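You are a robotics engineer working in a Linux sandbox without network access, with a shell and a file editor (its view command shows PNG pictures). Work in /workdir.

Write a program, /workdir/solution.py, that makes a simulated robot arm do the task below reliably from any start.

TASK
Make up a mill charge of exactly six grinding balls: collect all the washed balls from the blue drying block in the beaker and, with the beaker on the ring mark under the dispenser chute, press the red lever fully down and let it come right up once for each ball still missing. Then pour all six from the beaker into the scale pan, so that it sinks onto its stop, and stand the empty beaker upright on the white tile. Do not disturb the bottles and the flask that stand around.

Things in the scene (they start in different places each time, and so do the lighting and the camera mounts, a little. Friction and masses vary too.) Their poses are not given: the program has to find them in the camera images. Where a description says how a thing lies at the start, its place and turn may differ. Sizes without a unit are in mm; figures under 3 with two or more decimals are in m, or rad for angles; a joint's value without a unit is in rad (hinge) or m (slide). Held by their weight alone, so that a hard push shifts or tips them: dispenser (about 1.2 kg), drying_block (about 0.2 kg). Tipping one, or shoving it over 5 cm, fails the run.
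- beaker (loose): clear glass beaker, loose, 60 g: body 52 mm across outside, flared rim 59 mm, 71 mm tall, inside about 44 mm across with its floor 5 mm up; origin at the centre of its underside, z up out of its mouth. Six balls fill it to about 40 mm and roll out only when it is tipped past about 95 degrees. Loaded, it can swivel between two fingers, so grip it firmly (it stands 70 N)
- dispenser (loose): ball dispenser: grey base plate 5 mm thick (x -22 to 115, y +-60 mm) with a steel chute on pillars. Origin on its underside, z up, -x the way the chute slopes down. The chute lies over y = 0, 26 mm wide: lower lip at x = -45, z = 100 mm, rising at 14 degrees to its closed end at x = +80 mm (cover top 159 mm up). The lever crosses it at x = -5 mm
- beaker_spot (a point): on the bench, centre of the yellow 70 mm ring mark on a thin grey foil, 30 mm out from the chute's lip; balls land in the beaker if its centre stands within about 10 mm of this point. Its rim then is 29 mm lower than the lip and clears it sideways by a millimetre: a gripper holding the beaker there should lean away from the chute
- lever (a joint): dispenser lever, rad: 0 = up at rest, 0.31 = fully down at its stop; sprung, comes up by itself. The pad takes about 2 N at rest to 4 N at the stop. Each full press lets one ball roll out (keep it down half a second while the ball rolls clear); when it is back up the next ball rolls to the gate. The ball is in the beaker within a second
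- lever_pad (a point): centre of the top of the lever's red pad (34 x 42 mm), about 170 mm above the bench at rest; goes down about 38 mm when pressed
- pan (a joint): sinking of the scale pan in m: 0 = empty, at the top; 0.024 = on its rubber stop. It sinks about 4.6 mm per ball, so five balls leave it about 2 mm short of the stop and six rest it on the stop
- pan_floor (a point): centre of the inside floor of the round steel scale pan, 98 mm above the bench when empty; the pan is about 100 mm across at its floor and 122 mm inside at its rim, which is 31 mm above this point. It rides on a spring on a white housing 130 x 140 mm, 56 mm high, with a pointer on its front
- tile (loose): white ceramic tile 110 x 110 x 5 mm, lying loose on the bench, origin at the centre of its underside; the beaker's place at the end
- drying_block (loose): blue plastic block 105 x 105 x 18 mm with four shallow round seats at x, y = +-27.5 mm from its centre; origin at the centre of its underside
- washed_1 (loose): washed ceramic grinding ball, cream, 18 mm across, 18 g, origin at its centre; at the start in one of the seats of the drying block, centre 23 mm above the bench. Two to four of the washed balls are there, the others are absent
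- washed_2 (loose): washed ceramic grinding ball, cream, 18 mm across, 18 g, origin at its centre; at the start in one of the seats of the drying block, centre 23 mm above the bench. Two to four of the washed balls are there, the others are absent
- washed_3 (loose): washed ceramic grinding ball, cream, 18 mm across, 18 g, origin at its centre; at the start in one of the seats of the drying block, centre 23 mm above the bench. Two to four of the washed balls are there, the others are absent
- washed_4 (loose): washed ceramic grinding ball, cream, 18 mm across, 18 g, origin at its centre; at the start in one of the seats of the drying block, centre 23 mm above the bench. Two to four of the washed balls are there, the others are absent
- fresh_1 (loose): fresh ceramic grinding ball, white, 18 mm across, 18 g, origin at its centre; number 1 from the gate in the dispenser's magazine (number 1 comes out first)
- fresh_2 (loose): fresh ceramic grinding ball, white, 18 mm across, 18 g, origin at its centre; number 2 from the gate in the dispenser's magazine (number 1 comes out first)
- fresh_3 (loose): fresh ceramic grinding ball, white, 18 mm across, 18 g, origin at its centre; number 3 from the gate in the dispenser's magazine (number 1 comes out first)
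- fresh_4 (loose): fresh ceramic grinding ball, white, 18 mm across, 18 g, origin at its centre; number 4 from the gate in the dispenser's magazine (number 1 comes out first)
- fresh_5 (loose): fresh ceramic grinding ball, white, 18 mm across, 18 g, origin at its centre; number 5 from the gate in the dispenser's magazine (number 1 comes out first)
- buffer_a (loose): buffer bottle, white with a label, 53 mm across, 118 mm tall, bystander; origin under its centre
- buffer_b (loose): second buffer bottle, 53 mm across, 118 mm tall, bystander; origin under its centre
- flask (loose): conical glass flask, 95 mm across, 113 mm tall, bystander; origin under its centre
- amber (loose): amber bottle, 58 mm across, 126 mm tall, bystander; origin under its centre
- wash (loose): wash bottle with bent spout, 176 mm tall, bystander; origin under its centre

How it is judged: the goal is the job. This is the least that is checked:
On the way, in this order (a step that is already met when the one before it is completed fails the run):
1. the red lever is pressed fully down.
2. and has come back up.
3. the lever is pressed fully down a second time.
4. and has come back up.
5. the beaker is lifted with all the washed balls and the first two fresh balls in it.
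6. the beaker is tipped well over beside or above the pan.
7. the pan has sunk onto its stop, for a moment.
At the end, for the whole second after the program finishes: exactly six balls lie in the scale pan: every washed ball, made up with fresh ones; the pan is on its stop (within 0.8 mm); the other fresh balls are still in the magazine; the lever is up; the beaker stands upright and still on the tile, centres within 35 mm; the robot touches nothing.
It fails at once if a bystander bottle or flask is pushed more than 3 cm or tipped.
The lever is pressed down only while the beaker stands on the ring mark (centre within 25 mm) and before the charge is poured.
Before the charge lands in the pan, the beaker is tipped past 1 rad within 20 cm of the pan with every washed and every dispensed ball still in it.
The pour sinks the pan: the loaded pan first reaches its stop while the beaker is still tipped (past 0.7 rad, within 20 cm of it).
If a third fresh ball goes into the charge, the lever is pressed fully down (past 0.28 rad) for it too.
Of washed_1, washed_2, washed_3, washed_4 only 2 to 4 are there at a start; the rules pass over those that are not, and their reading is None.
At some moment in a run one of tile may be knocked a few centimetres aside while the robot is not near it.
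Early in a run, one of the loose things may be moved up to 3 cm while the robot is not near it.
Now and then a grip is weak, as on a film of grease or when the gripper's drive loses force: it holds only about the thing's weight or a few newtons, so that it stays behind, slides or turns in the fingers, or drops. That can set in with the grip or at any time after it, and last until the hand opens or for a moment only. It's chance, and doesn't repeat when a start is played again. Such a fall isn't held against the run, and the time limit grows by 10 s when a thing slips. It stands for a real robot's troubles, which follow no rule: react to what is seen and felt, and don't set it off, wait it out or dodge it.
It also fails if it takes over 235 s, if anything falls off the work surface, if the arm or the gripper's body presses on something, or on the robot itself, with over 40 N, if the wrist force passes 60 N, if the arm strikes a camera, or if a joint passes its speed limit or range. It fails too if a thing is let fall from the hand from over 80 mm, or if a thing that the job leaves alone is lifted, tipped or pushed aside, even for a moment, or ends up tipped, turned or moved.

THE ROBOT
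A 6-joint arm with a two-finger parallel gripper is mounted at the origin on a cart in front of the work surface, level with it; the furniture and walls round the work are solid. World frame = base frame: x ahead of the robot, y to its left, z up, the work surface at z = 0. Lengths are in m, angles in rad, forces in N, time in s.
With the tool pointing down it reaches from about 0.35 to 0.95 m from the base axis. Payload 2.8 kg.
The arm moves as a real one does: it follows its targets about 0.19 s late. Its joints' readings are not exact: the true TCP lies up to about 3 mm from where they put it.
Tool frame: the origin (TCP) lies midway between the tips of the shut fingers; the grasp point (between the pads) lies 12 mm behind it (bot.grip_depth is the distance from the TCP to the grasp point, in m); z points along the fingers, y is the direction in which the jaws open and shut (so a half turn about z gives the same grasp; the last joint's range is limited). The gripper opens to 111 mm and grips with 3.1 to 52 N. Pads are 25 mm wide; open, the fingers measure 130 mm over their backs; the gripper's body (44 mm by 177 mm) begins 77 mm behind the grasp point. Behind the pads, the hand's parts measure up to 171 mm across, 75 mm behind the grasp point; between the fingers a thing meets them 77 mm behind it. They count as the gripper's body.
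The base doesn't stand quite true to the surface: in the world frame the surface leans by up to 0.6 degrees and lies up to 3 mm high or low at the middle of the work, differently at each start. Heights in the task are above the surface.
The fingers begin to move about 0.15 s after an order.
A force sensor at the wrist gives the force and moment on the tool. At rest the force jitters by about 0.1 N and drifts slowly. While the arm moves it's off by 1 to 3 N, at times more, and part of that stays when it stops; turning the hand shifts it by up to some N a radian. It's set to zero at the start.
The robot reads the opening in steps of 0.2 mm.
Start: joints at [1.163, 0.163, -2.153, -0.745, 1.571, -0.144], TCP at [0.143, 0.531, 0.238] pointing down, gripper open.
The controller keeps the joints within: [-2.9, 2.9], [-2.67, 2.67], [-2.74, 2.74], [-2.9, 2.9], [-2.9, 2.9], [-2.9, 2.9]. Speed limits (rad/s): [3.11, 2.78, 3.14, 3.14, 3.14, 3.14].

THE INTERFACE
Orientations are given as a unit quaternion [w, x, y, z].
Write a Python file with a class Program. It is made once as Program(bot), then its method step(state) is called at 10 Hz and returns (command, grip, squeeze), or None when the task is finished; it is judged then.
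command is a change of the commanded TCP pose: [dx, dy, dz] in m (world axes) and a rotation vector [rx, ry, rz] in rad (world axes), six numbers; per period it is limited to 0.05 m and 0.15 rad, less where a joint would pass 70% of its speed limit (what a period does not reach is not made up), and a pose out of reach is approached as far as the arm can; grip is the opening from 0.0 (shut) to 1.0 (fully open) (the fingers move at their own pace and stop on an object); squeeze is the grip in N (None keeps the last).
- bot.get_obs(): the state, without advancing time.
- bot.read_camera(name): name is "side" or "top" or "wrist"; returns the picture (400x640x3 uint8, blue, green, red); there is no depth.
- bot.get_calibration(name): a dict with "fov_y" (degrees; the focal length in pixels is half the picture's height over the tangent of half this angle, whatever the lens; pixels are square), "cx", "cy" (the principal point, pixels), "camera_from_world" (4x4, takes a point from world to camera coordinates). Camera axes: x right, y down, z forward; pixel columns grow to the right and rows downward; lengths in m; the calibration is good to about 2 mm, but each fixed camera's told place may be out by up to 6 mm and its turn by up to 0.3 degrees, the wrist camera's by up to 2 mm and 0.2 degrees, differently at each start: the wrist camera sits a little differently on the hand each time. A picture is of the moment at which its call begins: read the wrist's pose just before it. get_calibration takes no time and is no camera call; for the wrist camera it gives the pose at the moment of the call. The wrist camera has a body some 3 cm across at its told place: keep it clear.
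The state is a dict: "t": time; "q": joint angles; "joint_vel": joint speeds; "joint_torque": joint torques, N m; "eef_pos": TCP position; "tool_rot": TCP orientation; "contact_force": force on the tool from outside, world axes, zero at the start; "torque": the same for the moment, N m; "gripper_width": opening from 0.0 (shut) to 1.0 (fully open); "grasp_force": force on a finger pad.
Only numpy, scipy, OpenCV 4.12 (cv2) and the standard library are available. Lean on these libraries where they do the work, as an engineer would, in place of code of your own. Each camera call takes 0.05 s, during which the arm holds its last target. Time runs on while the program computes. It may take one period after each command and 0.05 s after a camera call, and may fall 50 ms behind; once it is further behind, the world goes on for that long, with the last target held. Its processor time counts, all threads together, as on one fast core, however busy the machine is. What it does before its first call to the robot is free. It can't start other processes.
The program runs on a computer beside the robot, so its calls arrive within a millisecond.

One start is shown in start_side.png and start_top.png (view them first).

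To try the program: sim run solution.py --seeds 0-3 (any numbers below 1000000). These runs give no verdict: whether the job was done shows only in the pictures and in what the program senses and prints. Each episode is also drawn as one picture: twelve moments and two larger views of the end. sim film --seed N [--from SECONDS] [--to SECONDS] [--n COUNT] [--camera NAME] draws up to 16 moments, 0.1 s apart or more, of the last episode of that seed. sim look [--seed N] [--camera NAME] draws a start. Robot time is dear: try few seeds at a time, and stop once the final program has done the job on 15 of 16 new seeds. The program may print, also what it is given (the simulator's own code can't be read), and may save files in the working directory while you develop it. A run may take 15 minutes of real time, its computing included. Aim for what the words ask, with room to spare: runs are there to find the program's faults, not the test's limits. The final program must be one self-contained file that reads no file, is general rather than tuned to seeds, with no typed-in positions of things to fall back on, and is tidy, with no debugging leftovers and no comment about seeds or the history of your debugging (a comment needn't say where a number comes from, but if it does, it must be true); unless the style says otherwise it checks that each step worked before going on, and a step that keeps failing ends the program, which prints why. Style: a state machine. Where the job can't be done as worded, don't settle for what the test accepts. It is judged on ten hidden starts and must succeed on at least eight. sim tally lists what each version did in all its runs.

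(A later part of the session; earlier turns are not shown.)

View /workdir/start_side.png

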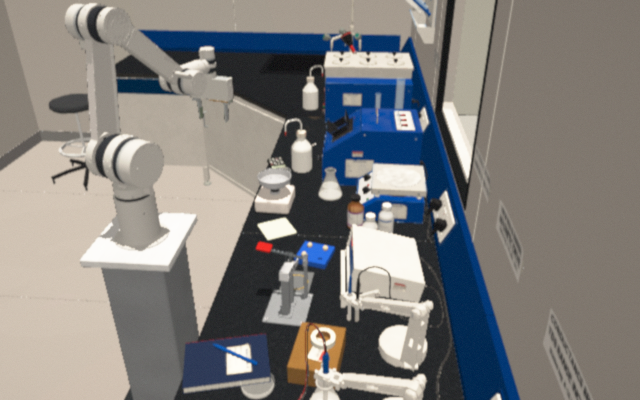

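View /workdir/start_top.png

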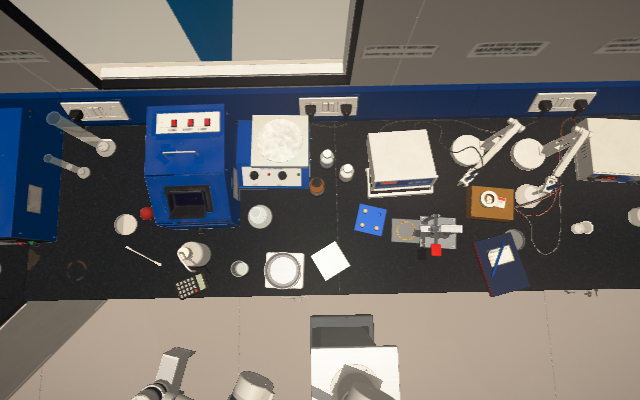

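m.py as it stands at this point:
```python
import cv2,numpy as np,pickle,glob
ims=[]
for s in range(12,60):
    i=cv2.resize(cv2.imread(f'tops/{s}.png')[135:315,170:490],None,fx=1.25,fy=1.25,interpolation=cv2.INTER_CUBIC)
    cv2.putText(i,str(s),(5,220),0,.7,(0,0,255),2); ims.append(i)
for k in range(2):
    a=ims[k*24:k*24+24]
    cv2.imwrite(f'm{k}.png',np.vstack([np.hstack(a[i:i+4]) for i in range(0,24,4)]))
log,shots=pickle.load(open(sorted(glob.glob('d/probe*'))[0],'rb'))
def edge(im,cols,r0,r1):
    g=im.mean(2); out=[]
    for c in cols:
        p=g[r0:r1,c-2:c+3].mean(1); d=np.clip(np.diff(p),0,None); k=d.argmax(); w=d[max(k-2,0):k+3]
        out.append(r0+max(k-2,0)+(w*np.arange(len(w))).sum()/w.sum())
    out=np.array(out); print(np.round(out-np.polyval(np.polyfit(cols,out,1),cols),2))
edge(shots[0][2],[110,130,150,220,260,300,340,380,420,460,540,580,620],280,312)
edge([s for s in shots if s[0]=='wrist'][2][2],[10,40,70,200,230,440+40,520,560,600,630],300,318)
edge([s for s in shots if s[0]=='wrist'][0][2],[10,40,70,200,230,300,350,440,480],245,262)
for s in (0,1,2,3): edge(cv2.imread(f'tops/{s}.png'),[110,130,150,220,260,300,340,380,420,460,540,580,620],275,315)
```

```bash
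cd /workdir; cat > p1_vision.py <<'E'
"""Make up a charge of six grinding balls in a beaker and pour it into the scale pan.

The top camera finds everything roughly and maps the clutter; the wrist camera measures each
thing just before it is handled and checks the result. The job is the state machine in Program.
Lengths are in m, angles in rad, forces in N.
"""
from collections import Counter, namedtuple
from dataclasses import dataclass, replace

import cv2
import numpy as np
from scipy import ndimage
from scipy.optimize import least_squares
from scipy.spatial.transform import Rotation

cv2.setNumThreads(1)

# ---------------------------------------------------------------- the things

CHARGE = 6
BALL_R, BALL_Z = 0.009, 0.023
BEAKER_R, BEAKER_H, RIM_R = 0.026, 0.071, 0.0295
RIM_LINE_R, RIM_LINE_Z = 0.0283, 0.070      # the bright line that the glass rim shows
BLOCK_SIZE, BLOCK_H, SEAT_OFFSET = 0.105, 0.018, 0.0275
TILE_SIZE, TILE_H = 0.110, 0.005
PAN_R, PAN_H, PAN_TRAVEL = 0.0625, 0.129, 0.024
HOUSING_SIZE, HOUSING_H = (0.130, 0.140), 0.056
RING_R = 0.034
PAD_SIZE, PAD_H, PAD_TRAVEL = (0.034, 0.042), 0.170, 0.038
PAD_FROM_MARK = np.array([0.070, -0.080])   # along the dispenser's axes
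WORK_LOW, WORK_HIGH = np.array([0.25, -0.60]), np.array([0.90, 0.75])   # the area searched
UP = np.array([0.0, 0.0, 1.0])


def heading(angle):
    return np.array([np.cos(angle), np.sin(angle), 0.0])


def bearing(vector):
    return np.arctan2(vector[1], vector[0])


def wrap(angle):
    return (angle + np.pi) % (2 * np.pi) - np.pi


def flat_distance(a, b):
    return np.linalg.norm((a - b)[:2])


def circle(centre, radius, count=72):
    angles = np.linspace(0, 2 * np.pi, count, endpoint=False)
    return centre + radius * np.c_[np.cos(angles), np.sin(angles), np.zeros(count)]


@dataclass(frozen=True)
class Solid:
    """An upright box with rounded corners; pos is the centre of its underside."""
    pos: np.ndarray
    height: float
    size: tuple = (0.0, 0.0)
    yaw: float = 0.0
    radius: float = 0.0

    def at(self, x, y, z=0.0):
        return self.pos + x * heading(self.yaw) + y * heading(self.yaw + np.pi / 2) + z * UP

    def flat_gap(self, points):
        axes = np.c_[heading(self.yaw), heading(self.yaw + np.pi / 2)]
        over = np.abs((points - self.pos) @ axes) - np.array(self.size) / 2
        return np.linalg.norm(np.maximum(over, 0), axis=-1) + np.minimum(over.max(-1), 0) - self.radius

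    def gap(self, points):
        z = points[..., 2] - self.pos[2]
        return np.maximum(self.flat_gap(points), np.maximum(z - self.height, -z))

    def outline(self):
        x, y = np.array(self.size) / 2
        return np.vstack([circle(self.at(i * x, j * y, z), self.radius, 16)
                          for i in (-1, 1) for j in (-1, 1) for z in (0, self.height)])


def dispenser_solids(mark):
    """Lip, chute with pillars, base plate, hinge post and lever, placed from the ring mark."""
    def box(x0, x1, y0, y1, z0, z1):
        return Solid(mark.at((x0 + x1) / 2, (y0 + y1) / 2, z0), z1 - z0, (x1 - x0, y1 - y0), mark.yaw)
    return [box(0.030, 0.060, -0.014, 0.014, 0.095, 0.125), box(0.055, 0.160, -0.018, 0.018, 0.0, 0.162),
            box(0.053, 0.190, -0.060, 0.060, 0.0, 0.005), box(0.056, 0.084, 0.0, 0.056, 0.0, 0.175),
            box(0.053, 0.087, -0.102, 0.0, 0.150, 0.175)]


# ---------------------------------------------------------------- seeing

class View:
    """A picture together with the calibration of its moment."""

    def __init__(self, calibration, image):
        focal = image.shape[0] / 2 / np.tan(np.radians(calibration["fov_y"]) / 2)
        lens = np.array([[focal, 0, calibration["cx"]], [0, focal, calibration["cy"]], [0, 0, 1]])
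        from_world = np.asarray(calibration["camera_from_world"])
        self.matrix = lens @ from_world[:3]
        self.eye = np.linalg.inv(from_world)[:3, 3]
        self.image = image

    def project(self, points):
        h = points @ self.matrix[:, :3].T + self.matrix[:, 3]
        return h[..., :2] / h[..., 2:]

    def sample(self, picture, points):
        pixels = self.project(points)
        return ndimage.map_coordinates(picture, [pixels[..., 1], pixels[..., 0]], order=1)

    def silhouette(self, outlines):
        mask = np.zeros(self.image.shape[:2], np.uint8)
        for points in outlines:
            cv2.fillConvexPoly(mask, cv2.convexHull(np.round(self.project(points)).astype(np.int32)), 1)
        return mask

    def rescale(self, point, factor):
        """Where a thing lies that is factor times as large as it looked at point."""
        return self.eye + (point - self.eye) * factor


class Plane:
    """A level grid on which pictures are redrawn true to scale: columns along x, rows along y."""

    def __init__(self, low, high, z, step):
        self.origin, self.step = np.array([low[0], low[1], z]), step
        self.size = tuple(np.round((high - low)[:2] / step).astype(int) + 1)

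    @classmethod
    def around(cls, centre, reach, step):
        return cls(centre - reach, centre + reach, centre[2], step)

    def draw(self, view, picture):
        grid = np.c_[[self.step, 0, 0, 0], [0, self.step, 0, 0], np.r_[self.origin, 1]]
        return cv2.warpPerspective(picture, view.matrix @ grid, self.size,
                                   flags=cv2.INTER_LINEAR | cv2.WARP_INVERSE_MAP)

    def point(self, column, row):
        return self.origin + self.step * np.array([column, row, 0.0])

    def lookup(self, picture, points):
        cells = (points - self.origin) / self.step
        return ndimage.map_coordinates(picture, [cells[..., 1], cells[..., 0]], order=1, mode="nearest")

    def band(self, inner, outer):
        """An averaging kernel between two radii."""
        n = int(outer / self.step) + 1
        r = np.hypot(*np.mgrid[-n:n + 1, -n:n + 1]) * self.step
        kernel = np.clip(np.minimum(r - inner, outer - r) / self.step + 0.5, 0, 1)
        return (kernel / kernel.sum()).astype(np.float32)

    def band_mean(self, picture, inner, outer):
        return cv2.filter2D(picture, -1, self.band(inner, outer))

    def peak(self, score):
        _, value, _, cell = cv2.minMaxLoc(score)
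        return self.point(*cell), value


def disc(size):
    return cv2.getStructuringElement(cv2.MORPH_ELLIPSE, (size, size))


def channels(view):
    return cv2.split(view.image.astype(np.float32))


def brightness(view):
    return cv2.cvtColor(view.image, cv2.COLOR_BGR2GRAY).astype(np.float32)


def whiteness(view):
    blue, green, red = channels(view)
    return np.clip((np.minimum(np.minimum(blue, green), red) - 80) / 120, 0, 1)


def blueness(view):
    blue, _, red = channels(view)
    return np.clip((blue - red - 30) / 50, 0, 1) * np.clip((blue - 70) / 50, 0, 1)


def redness(view):
    blue, green, red = channels(view)
    return np.clip((red - 1.5 * np.maximum(blue, green) - 10) / 50, 0, 1)


def yellowness(view):
    blue, green, red = channels(view)
    return cv2.morphologyEx(np.maximum(np.minimum(red, green) - blue, 0), cv2.MORPH_TOPHAT, disc(9))


def bright_lines(view, width=7):
    return np.minimum(cv2.morphologyEx(brightness(view), cv2.MORPH_TOPHAT, disc(width)), 60)


def match_box(view, feature, plane, size, height, turn=0.06):
    """The box whose top best matches a rectangular patch of the feature, and the match (0 to 1)."""
    picture = plane.draw(view, feature)
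    border = 0.012
    n = int((np.hypot(*size) / 2 + border) / plane.step)
    rows, columns = np.mgrid[-n:n + 1, -n:n + 1]
    cells = np.dstack([columns, rows, 0 * rows]) * plane.step
    best = None, -1.0
    for yaw in np.arange(0, np.pi / 2 if size[0] == size[1] else np.pi, turn):
        gap = Solid(np.zeros(3), height, size, yaw).flat_gap(cells)
        inside = np.clip(0.5 - gap / plane.step, 0, 1)
        outside = (1 - inside) * (gap < border)
        edge = inside * (gap > -border)
        kernel = (inside / inside.sum() + edge / edge.sum()) / 2 - outside / outside.sum()
        point, score = plane.peak(cv2.filter2D(picture, -1, kernel.astype(np.float32)))
        if score > best[1]:
            best = Solid(point - height * UP, height, size, yaw), score
    return best


def fit_circle(view, feature, guess, radius, reach, least):
    """The centre of a level circular line of known radius near guess, and the share of it seen."""
    plane = Plane.around(guess, radius + reach, 0.001)
    picture = plane.draw(view, feature)
    trials = [(*plane.peak(plane.band_mean(picture, r - 0.001, r + 0.001)), r)
              for r in radius * np.array([0.96, 1.0, 1.04])]
    centre, _, seen_radius = max(trials, key=lambda trial: trial[1])
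    rays = circle(np.zeros(3), 1.0)
    offsets = np.linspace(-0.003, 0.003, 25)
    for _ in range(2):
        profiles = view.sample(feature, centre + rays[:, None] * (seen_radius + offsets)[:, None])
        found = profiles.max(1) > least
        if found.sum() < 12:
            return guess, 0.0
        weights = np.maximum(profiles - profiles.max(1, keepdims=True) / 2, 0)[found]
        points = centre + rays[found] * (seen_radius + weights @ offsets / weights.sum(1))[:, None]
        fit = least_squares(lambda v: np.hypot(*(points[:, :2] - v[:2]).T) - v[2],
                            [*centre[:2], seen_radius], loss="cauchy", f_scale=0.0004)
        centre, seen_radius = np.array([*fit.x[:2], guess[2]]), fit.x[2]
    return view.rescale(centre, radius / seen_radius), np.sum(np.abs(fit.fun) < 0.0008) / len(rays)


def work_plane(z, step=0.004):
    return Plane(WORK_LOW, WORK_HIGH, z, step)


def things_mask(view):
    """The pixels of the top picture that are not the dark bench."""
    value = view.image.max(2)
    ground = np.minimum(cv2.morphologyEx(cv2.medianBlur(value, 3), cv2.MORPH_OPEN, disc(31)), 85)
    mask = (value > ground + 35) | (value - view.image.min(2) > 35)
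    return cv2.morphologyEx(mask.astype(np.uint8), cv2.MORPH_OPEN, np.ones((2, 2), np.uint8))


def spot_pan(view):
    """The scale in the top picture: a round thin rim and a dull wall round a bright floor."""
    plane = work_plane(PAN_H, 0.003)
    grey = plane.draw(view, brightness(view))
    grade = [cv2.Scharr(grey, -1, *order) / 32 for order in ((1, 0), (0, 1))]
    strength = np.hypot(*grade) + 6
    ring = plane.band(PAN_R - 0.018, PAN_R + 0.004)
    n = len(ring) // 2
    angle = 2 * np.arctan2(*np.mgrid[-n:n + 1, -n:n + 1]).astype(np.float32)
    roundness = (cv2.filter2D((grade[0] ** 2 - grade[1] ** 2) / strength ** 2, -1, ring * np.cos(angle))
                 + cv2.filter2D(2 * grade[0] * grade[1] / strength ** 2, -1, ring * np.sin(angle)))
    filled = plane.band_mean(plane.draw(view, things_mask(view).astype(np.float32)), 0, PAN_R)
    rim, score = plane.peak(roundness * (filled > 0.92))
    return rim - PAN_H * UP, score


def spot_beakers(view, free):
    """The likeliest places of the beaker in the top picture: a thin rim above a pale floor."""
    floor, rim = work_plane(0.005, 0.002), work_plane(RIM_LINE_Z, 0.002)
    grey = brightness(view)
    low, high = floor.draw(view, grey), rim.draw(view, grey)
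    lines = rim.draw(view, bright_lines(view, 5))
    score = (2 * rim.band_mean(lines, RIM_LINE_R - 0.002, RIM_LINE_R + 0.002)
             + np.minimum(floor.band_mean(low, 0, 0.018), 150) / 2 - floor.band_mean(low, 0.034, 0.044) / 2
             - rim.band_mean(high, 0.034, 0.040) / 2)
    score *= floor.draw(view, free)
    places = []
    for _ in range(3):
        point, value = floor.peak(score)
        places.append(point * [1, 1, 0])
        cv2.circle(score, cv2.minMaxLoc(score)[3], 20, 0, -1)
    return places


def spot_mark(view):
    """The ring mark in the top picture, from the red pad and the way the base plate lies to it."""
    things = things_mask(view).astype(np.float32) * (1 - blueness(view))
    pad, _ = match_box(view, redness(view), work_plane(PAD_H), (0.038, 0.038), PAD_H, turn=0.4)
    grid = np.dstack(np.meshgrid(np.arange(0.035, 0.21, 0.005), np.arange(-0.08, 0.081, 0.005), [0.0]))
    plate = (grid[..., 0] > 0.053) & (grid[..., 0] < 0.19) & (np.abs(grid[..., 1]) < 0.06)
    marks = [Solid(replace(pad, yaw=yaw).at(*-PAD_FROM_MARK), 0.0, yaw=yaw, radius=RING_R)
             for yaw in np.arange(-np.pi, np.pi, 0.03)]

    def match(mark):
        seen = view.sample(things, mark.pos + Rotation.from_euler("z", mark.yaw).apply(grid.reshape(-1, 3)))
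        return seen[plate.ravel()].mean() - seen[~plate.ravel()].mean()
    mark = max(marks, key=match)
    return mark, match(mark)
E
cat > t1.py <<'E'
import pickle,glob,time,sys
exec(open('p1_vision.py').read())
np.set_printoptions(precision=4,suppress=True,linewidth=200)
log,shots=pickle.load(open(sorted(glob.glob('d/probe*'))[0],'rb'))
W=[View(s[1],s[2]) for s in shots if s[0]=='wrist']
cal=shots[0][1]
ims=[]
for s in [4]+list(range(60)):
    v=View(cal,cv2.imread(f'tops/{s}.png')); t=time.time()
    pan,ps=spot_pan(v)
    hous,hs=match_box(v,things_mask(v).astype(np.float32),Plane.around(pan+HOUSING_H*UP,.13,.004),HOUSING_SIZE,HOUSING_H,.08)
    mark,ms=spot_mark(v)
    block,bs=match_box(v,blueness(v),work_plane(BLOCK_H),(BLOCK_SIZE,)*2,BLOCK_H,.1)
    sol=[Solid(pan,PAN_H,radius=PAN_R),hous,block]+dispenser_solids(mark)
    free=1-v.silhouette([o.outline() for o in sol]).astype(np.float32)
    tile,ts=match_box(v,whiteness(v)*free,work_plane(TILE_H),(TILE_SIZE,)*2,TILE_H,.1)
    bk=spot_beakers(v,free)
    print(s,round(time.time()-t,2),np.round([ps,hs,ms,bs,ts],2),pan[:2],mark.pos[:2],round(mark.yaw,2),tile.pos[:2],bk[0][:2])
    if not ims:
        for w in W:
            print('bk',fit_circle(w,bright_lines(w),bk[0]+RIM_LINE_Z*UP,RIM_LINE_R,.03,15),'pan',fit_circle(w,bright_lines(w,9),pan+PAN_H*UP,PAN_R,.02,15),'ring',fit_circle(w,yellowness(w),mark.pos,RING_R,.03,15))
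            p,sc=match_box(w,redness(w),Plane.around(mark.at(*PAD_FROM_MARK,PAD_H),.07,.001),PAD_SIZE,PAD_H);print(p.pos,p.yaw,sc)
    im=cv2.resize(v.image,None,fx=1.25,fy=1.25)
    for o in sol+[tile,mark]: cv2.polylines(im,[cv2.convexHull((v.project(o.outline())*1.25).astype(np.int32))],True,(0,255,0))
    for b,c in zip(bk,[(0,0,255),(255,0,255),(255,255,0)]): cv2.polylines(im,[(v.project(circle(b+.07*UP,.035))*1.25).astype(np.int32)],True,c)
    im=im[169:394,212:612].copy(); cv2.putText(im,str(s),(5,220),0,.7,(0,0,255),2); ims.append(im)
for k in range(2):
    a=ims[1+k*30:1+k*30+30]
    cv2.imwrite(f'm{k}.png',np.vstack([np.hstack(a[i:i+5]) for i in range(0,30,5)]))
E
python3 t1.py
```

View /workdir/m0.png

View /workdir/m1.png

```text
4 0.28 [0.41 0.74 0.54 0.8  0.86] [0.523 0.18 ] [ 0.5689 -0.168 ] -1.82 [0.45  0.028] [0.538 0.322]
bk (array([0.5431, 0.3174, 0.0614]), np.float64(0.9722222222222222)) pan (array([0.5372, 0.1886, 0.1279]), np.float64(0.8472222222222222)) ring (array([ 0.5689, -0.168 ,  0.    ]), 0.0)
[ 0.404 -0.286  0.   ] 0.0 0.0
bk (array([0.5333, 0.3392, 0.0609]), np.float64(1.0)) pan (array([0.5368, 0.1895, 0.1271]), np.float64(0.8194444444444444)) ring (array([ 0.5624, -0.1693,  0.0059]), np.float64(0.5694444444444444))
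[ 0.404 -0.286  0.   ] 0.0 0.0
bk (array([0.538, 0.322, 0.07 ]), 0.0) pan (array([0.5367, 0.1906, 0.1276]), np.float64(0.2777777777777778)) ring (array([ 0.562 , -0.1702,  0.0045]), np.float64(0.6388888888888888))
[ 0.477 -0.219  0.   ] 1.6199999999999999 0.8742385506629944
bk (array([0.538, 0.322, 0.07 ]), 0.0) pan (array([0.523, 0.18 , 0.129]), 0.0) ring (array([ 0.5616, -0.1711,  0.004 ]), np.float64(0.4861111111111111))
[ 0.477 -0.221  0.   ] 1.44 0.9465121030807495
bk (array([0.538, 0.322, 0.07 ]), 0.0) pan (array([0.523, 0.18 , 0.129]), 0.0) ring (array([ 0.5622, -0.1725,  0.0047]), np.float64(0.625))
[ 0.477 -0.22   0.   ] 1.44 0.8943511843681335
bk (array([0.538, 0.322, 0.07 ]), 0.0) pan (array([0.523, 0.18 , 0.129]), 0.0) ring (array([ 0.5645, -0.1713,  0.0055]), np.float64(0.6388888888888888))
[ 0.479 -0.222  0.   ] 1.5 0.9210988283157349
bk (array([0.538, 0.322, 0.07 ]), 0.0) pan (array([0.5379, 0.1957, 0.1272]), np.float64(0.5833333333333334)) ring (array([ 0.5689, -0.168 ,  0.    ]), 0.0)
[ 0.404 -0.286  0.   ] 0.0 0.0
bk (array([0.5601, 0.1414, 0.2064]), np.float64(0.20833333333333334)) pan (array([0.5364, 0.1907, 0.1263]), np.float64(0.7638888888888888)) ring (array([ 0.5622, -0.1702,  0.0052]), np.float64(0.6388888888888888))
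[ 0.477 -0.22   0.   ] 1.44 0.898198664188385
0 0.29 [0.43 0.76 0.17 0.81 0.85] [0.481 0.282] [0.5621 0.7065] 0.64 [0.43  0.048] [0.444 0.476]
1 0.29 [0.39 0.79 0.63 0.78 0.84] [0.586 0.195] [ 0.4642 -0.2119] -1.49 [0.522 0.04 ] [0.528 0.356]
2 0.28 [0.27 0.5  0.43 0.81 0.82] [ 0.871 -0.426] [ 0.414  -0.1778] -0.68 [0.538 0.056] [0.512 0.384]
3 0.29 [0.44 0.72 0.46 0.79 0.77] [0.475 0.267] [ 0.5348 -0.1558] -1.64 [ 0.45  -0.076] [0.55  0.472]
4 0.28 [0.41 0.74 0.54 0.8  0.86] [0.523 0.18 ] [ 0.5689 -0.168 ] -1.82 [0.45  0.028] [0.538 0.322]
5 0.27 [0.21 0.57 0.21 0.81 0.8 ] [ 0.655 -0.504] [0.722  0.5991] 3.07 [ 0.446 -0.088] [0.532 0.416]
6 0.27 [0.48 0.76 0.2  0.83 0.85] [0.589 0.213] [0.5901 0.7145] 0.64 [0.498 0.064] [0.64  0.336]
7 0.28 [0.44 0.77 0.5  0.79 0.87] [0.613 0.147] [ 0.5722 -0.1797] -1.73 [0.486 0.044] [0.418 0.422]
8 0.28 [0.54 0.83 0.46 0.81 0.86] [0.469 0.165] [ 0.4646 -0.2685] -1.55 [ 0.462 -0.004] [0.436 0.354]
9 0.29 [0.4  0.76 0.51 0.81 0.84] [0.562 0.174] [ 0.4299 -0.1267] -0.41 [0.462 0.108] [0.428 0.328]
10 0.29 [0.45 0.8  0.16 0.83 0.85] [0.49 0.24] [0.5569 0.7243] 0.7 [ 0.554 -0.068] [0.452 0.46 ]
11 0.28 [0.35 0.71 0.47 0.83 0.86] [0.469 0.258] [ 0.378  -0.1138] -0.68 [ 0.47  -0.016] [0.406 0.396]
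12 0.28 [0.45 0.79 0.17 0.85 0.86] [0.58 0.27] [0.5821 0.7145] 0.64 [ 0.498 -0.032] [0.424 0.386]
13 0.27 [0.51 0.73 0.46 0.81 0.81] [0.472 0.087] [ 0.4814 -0.1956] -0.2 [0.598 0.06 ] [0.58  0.312]
14 0.28 [0.47 0.75 0.17 0.78 0.83] [0.439 0.246] [0.5329 0.7083] 0.7 [0.558 0.14 ] [0.416 0.462]
15 0.28 [0.52 0.77 0.19 0.79 0.87] [0.583 0.153] [0.5609 0.7043] 0.7 [0.442 0.112] [0.454 0.422]
16 0.27 [0.41 0.75 0.19 0.83 0.85] [0.463 0.258] [0.5695 0.6954] 0.67 [0.49  0.108] [0.59  0.338]
17 0.27 [0.21 0.48 0.48 0.81 0.81] [ 0.874 -0.45 ] [ 0.434  -0.1793] -0.29 [0.47 0.  ] [0.488 0.31 ]
18 0.28 [0.49 0.76 0.45 0.8  0.85] [0.58 0.15] [ 0.3812 -0.1337] -0.71 [0.45  0.064] [0.45  0.274]
19 0.28 [0.41 0.74 0.19 0.81 0.87] [0.616 0.207] [0.5495 0.7074] 0.67 [0.494 0.136] [0.528 0.47 ]
20 0.28 [0.25 0.5  0.17 0.83 0.87] [ 0.862 -0.411] [0.5575 0.7274] 0.67 [0.446 0.068] [0.548 0.43 ]
21 0.28 [0.22 0.53 0.64 0.85 0.86] [ 0.616 -0.492] [ 0.5583 -0.0909] -1.85 [0.418 0.088] [ 0.726 -0.44 ]
22 0.27 [0.49 0.75 0.19 0.81 0.83] [0.598 0.294] [0.5575 0.6994] 0.67 [0.474 0.   ] [0.458 0.374]
23 0.27 [0.3  0.68 0.45 0.79 0.7 ] [0.505 0.258] [ 0.3652 -0.1737] -0.71 [0.45  0.144] [0.468 0.502]
24 0.28 [0.49 0.74 0.4  0.83 0.86] [0.547 0.204] [ 0.5268 -0.1429] -1.58 [0.474 0.06 ] [0.49  0.432]
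25 0.28 [0.31 0.73 0.47 0.85 0.84] [0.475 0.279] [ 0.4365 -0.1226] -0.59 [ 0.458 -0.04 ] [0.508 0.45 ]
26 0.27 [0.2  0.63 0.45 0.84 0.86] [ 0.646 -0.51 ] [ 0.396  -0.1609] -0.47 [ 0.438 -0.06 ] [0.516 0.336]
27 0.27 [0.23 0.57 0.45 0.84 0.84] [ 0.646 -0.492] [ 0.6434 -0.1412] -1.79 [0.482 0.056] [0.542 0.35 ]
28 0.27 [0.47 0.78 0.14 0.82 0.87] [0.499 0.198] [0.5529 0.7323] 0.7 [0.518 0.02 ] [0.456 0.388]
29 0.27 [0.54 0.8  0.44 0.84 0.87] [0.553 0.126] [ 0.3398 -0.1528] -0.35 [0.418 0.132] [0.592 0.298]
30 0.27 [0.22 0.58 0.52 0.85 0.87] [ 0.649 -0.516] [ 0.5126 -0.2024] -1.67 [ 0.446 -0.06 ] [ 0.758 -0.462]
31 0.27 [0.23 0.54 0.51 0.86 0.85] [ 0.649 -0.495] [ 0.6224 -0.121 ] -1.7 [0.474 0.04 ] [0.434 0.402]
32 0.26 [0.23 0.61 0.6  0.77 0.87] [ 0.649 -0.498] [ 0.4522 -0.2237] -1.73 [ 0.546 -0.036] [0.5   0.402]
33 0.28 [0.22 0.59 0.49 0.79 0.85] [ 0.631 -0.531] [ 0.5202 -0.2837] -1.73 [ 0.43  -0.116] [0.508 0.426]
34 0.27 [0.42 0.78 0.45 0.82 0.88] [0.628 0.273] [ 0.5548 -0.1678] -1.64 [ 0.466 -0.004] [0.508 0.478]
35 0.27 [0.2  0.63 0.46 0.82 0.85] [ 0.643 -0.513] [ 0.3958 -0.1728] -0.35 [0.442 0.064] [0.572 0.358]
36 0.27 [0.39 0.7  0.46 0.82 0.87] [0.499 0.213] [ 0.4205 -0.1906] -0.59 [0.442 0.012] [0.456 0.374]
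37 0.28 [0.39 0.73 0.56 0.79 0.74] [0.55  0.216] [ 0.4548 -0.1069] -1.58 [ 0.47  -0.052] [0.422 0.298]
38 0.27 [0.43 0.77 0.51 0.8  0.86] [0.61  0.129] [ 0.4646 -0.1344] -1.67 [0.442 0.064] [0.464 0.284]
39 0.27 [0.48 0.76 0.46 0.8  0.85] [0.535 0.285] [ 0.4989 -0.1339] -0.65 [ 0.582 -0.044] [0.548 0.418]
40 0.27 [0.38 0.76 0.5  0.8  0.87] [0.487 0.216] [ 0.4349 -0.0819] -0.65 [0.434 0.04 ] [0.512 0.408]
41 0.27 [0.44 0.76 0.17 0.82 0.86] [0.472 0.258] [0.5489 0.7083] 0.7 [0.534 0.1  ] [0.394 0.412]
42 0.26 [0.4  0.8  0.48 0.81 0.84] [0.559 0.189] [ 0.4806 -0.2104] -1.67 [0.454 0.096] [0.6   0.326]
43 0.28 [0.23 0.46 0.46 0.82 0.86] [ 0.871 -0.435] [ 0.4569 -0.194 ] -0.32 [ 0.498 -0.064] [0.416 0.282]
44 0.27 [0.29 0.75 0.52 0.82 0.86] [0.508 0.279] [ 0.4482 -0.2439] -1.49 [ 0.474 -0.068] [0.524 0.454]
45 0.27 [0.21 0.59 0.29 0.84 0.79] [ 0.643 -0.51 ] [0.7088 0.6074] 3.01 [0.562 0.12 ] [0.58 0.31]
46 0.27 [0.23 0.48 0.17 0.81 0.87] [ 0.874 -0.45 ] [0.7429 0.6031] 3.13 [ 0.562 -0.068] [0.438 0.438]
47 0.27 [0.52 0.77 0.51 0.77 0.86] [0.493 0.201] [ 0.458  -0.1578] -0.68 [0.534 0.02 ] [0.53  0.336]
48 0.27 [0.47 0.8  0.58 0.84 0.85] [0.562 0.138] [ 0.6148 -0.1629] -1.58 [ 0.47 -0.12] [0.466 0.334]
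49 0.27 [0.43 0.76 0.19 0.82 0.84] [0.523 0.276] [0.5781 0.7025] 0.64 [0.45 0.12] [0.422 0.4  ]
50 0.26 [0.33 0.76 0.18 0.82 0.86] [0.604 0.12 ] [0.5695 0.7034] 0.67 [ 0.486 -0.032] [0.464 0.388]
51 0.26 [0.21 0.6  0.54 0.81 0.85] [ 0.646 -0.498] [ 0.6298 -0.1984] -1.76 [0.506 0.02 ] [0.532 0.44 ]
52 0.27 [0.35 0.82 0.52 0.82 0.78] [0.55  0.189] [ 0.4823 -0.1669] -1.85 [ 0.498 -0.08 ] [0.434 0.336]
53 0.27 [0.44 0.79 0.45 0.8  0.87] [0.529 0.138] [ 0.4737 -0.2145] -0.02 [ 0.462 -0.012] [0.45  0.354]
54 0.26 [0.39 0.72 0.53 0.82 0.83] [0.49  0.288] [ 0.6304 -0.109 ] -1.7 [0.462 0.064] [0.5   0.452]
55 0.27 [0.23 0.63 0.44 0.79 0.68] [ 0.661 -0.498] [ 0.5362 -0.1277] -1.73 [ 0.502 -0.024] [0.448 0.322]
56 0.27 [0.47 0.81 0.18 0.82 0.84] [0.475 0.165] [0.5449 0.7163] 0.7 [ 0.45  -0.032] [0.424 0.48 ]
57 0.27 [0.46 0.73 0.47 0.81 0.86] [0.568 0.261] [ 0.6098 -0.1944] -1.76 [0.422 0.112] [0.396 0.458]
58 0.27 [0.44 0.76 0.31 0.84 0.84] [0.535 0.333] [0.7269 0.6196] 2.86 [0.546 0.14 ] [0.538 0.528]
59 0.28 [0.22 0.57 0.48 0.83 0.83] [ 0.646 -0.492] [ 0.4664 -0.225 ] -1.7 [ 0.442 -0.096] [0.566 0.376]
```

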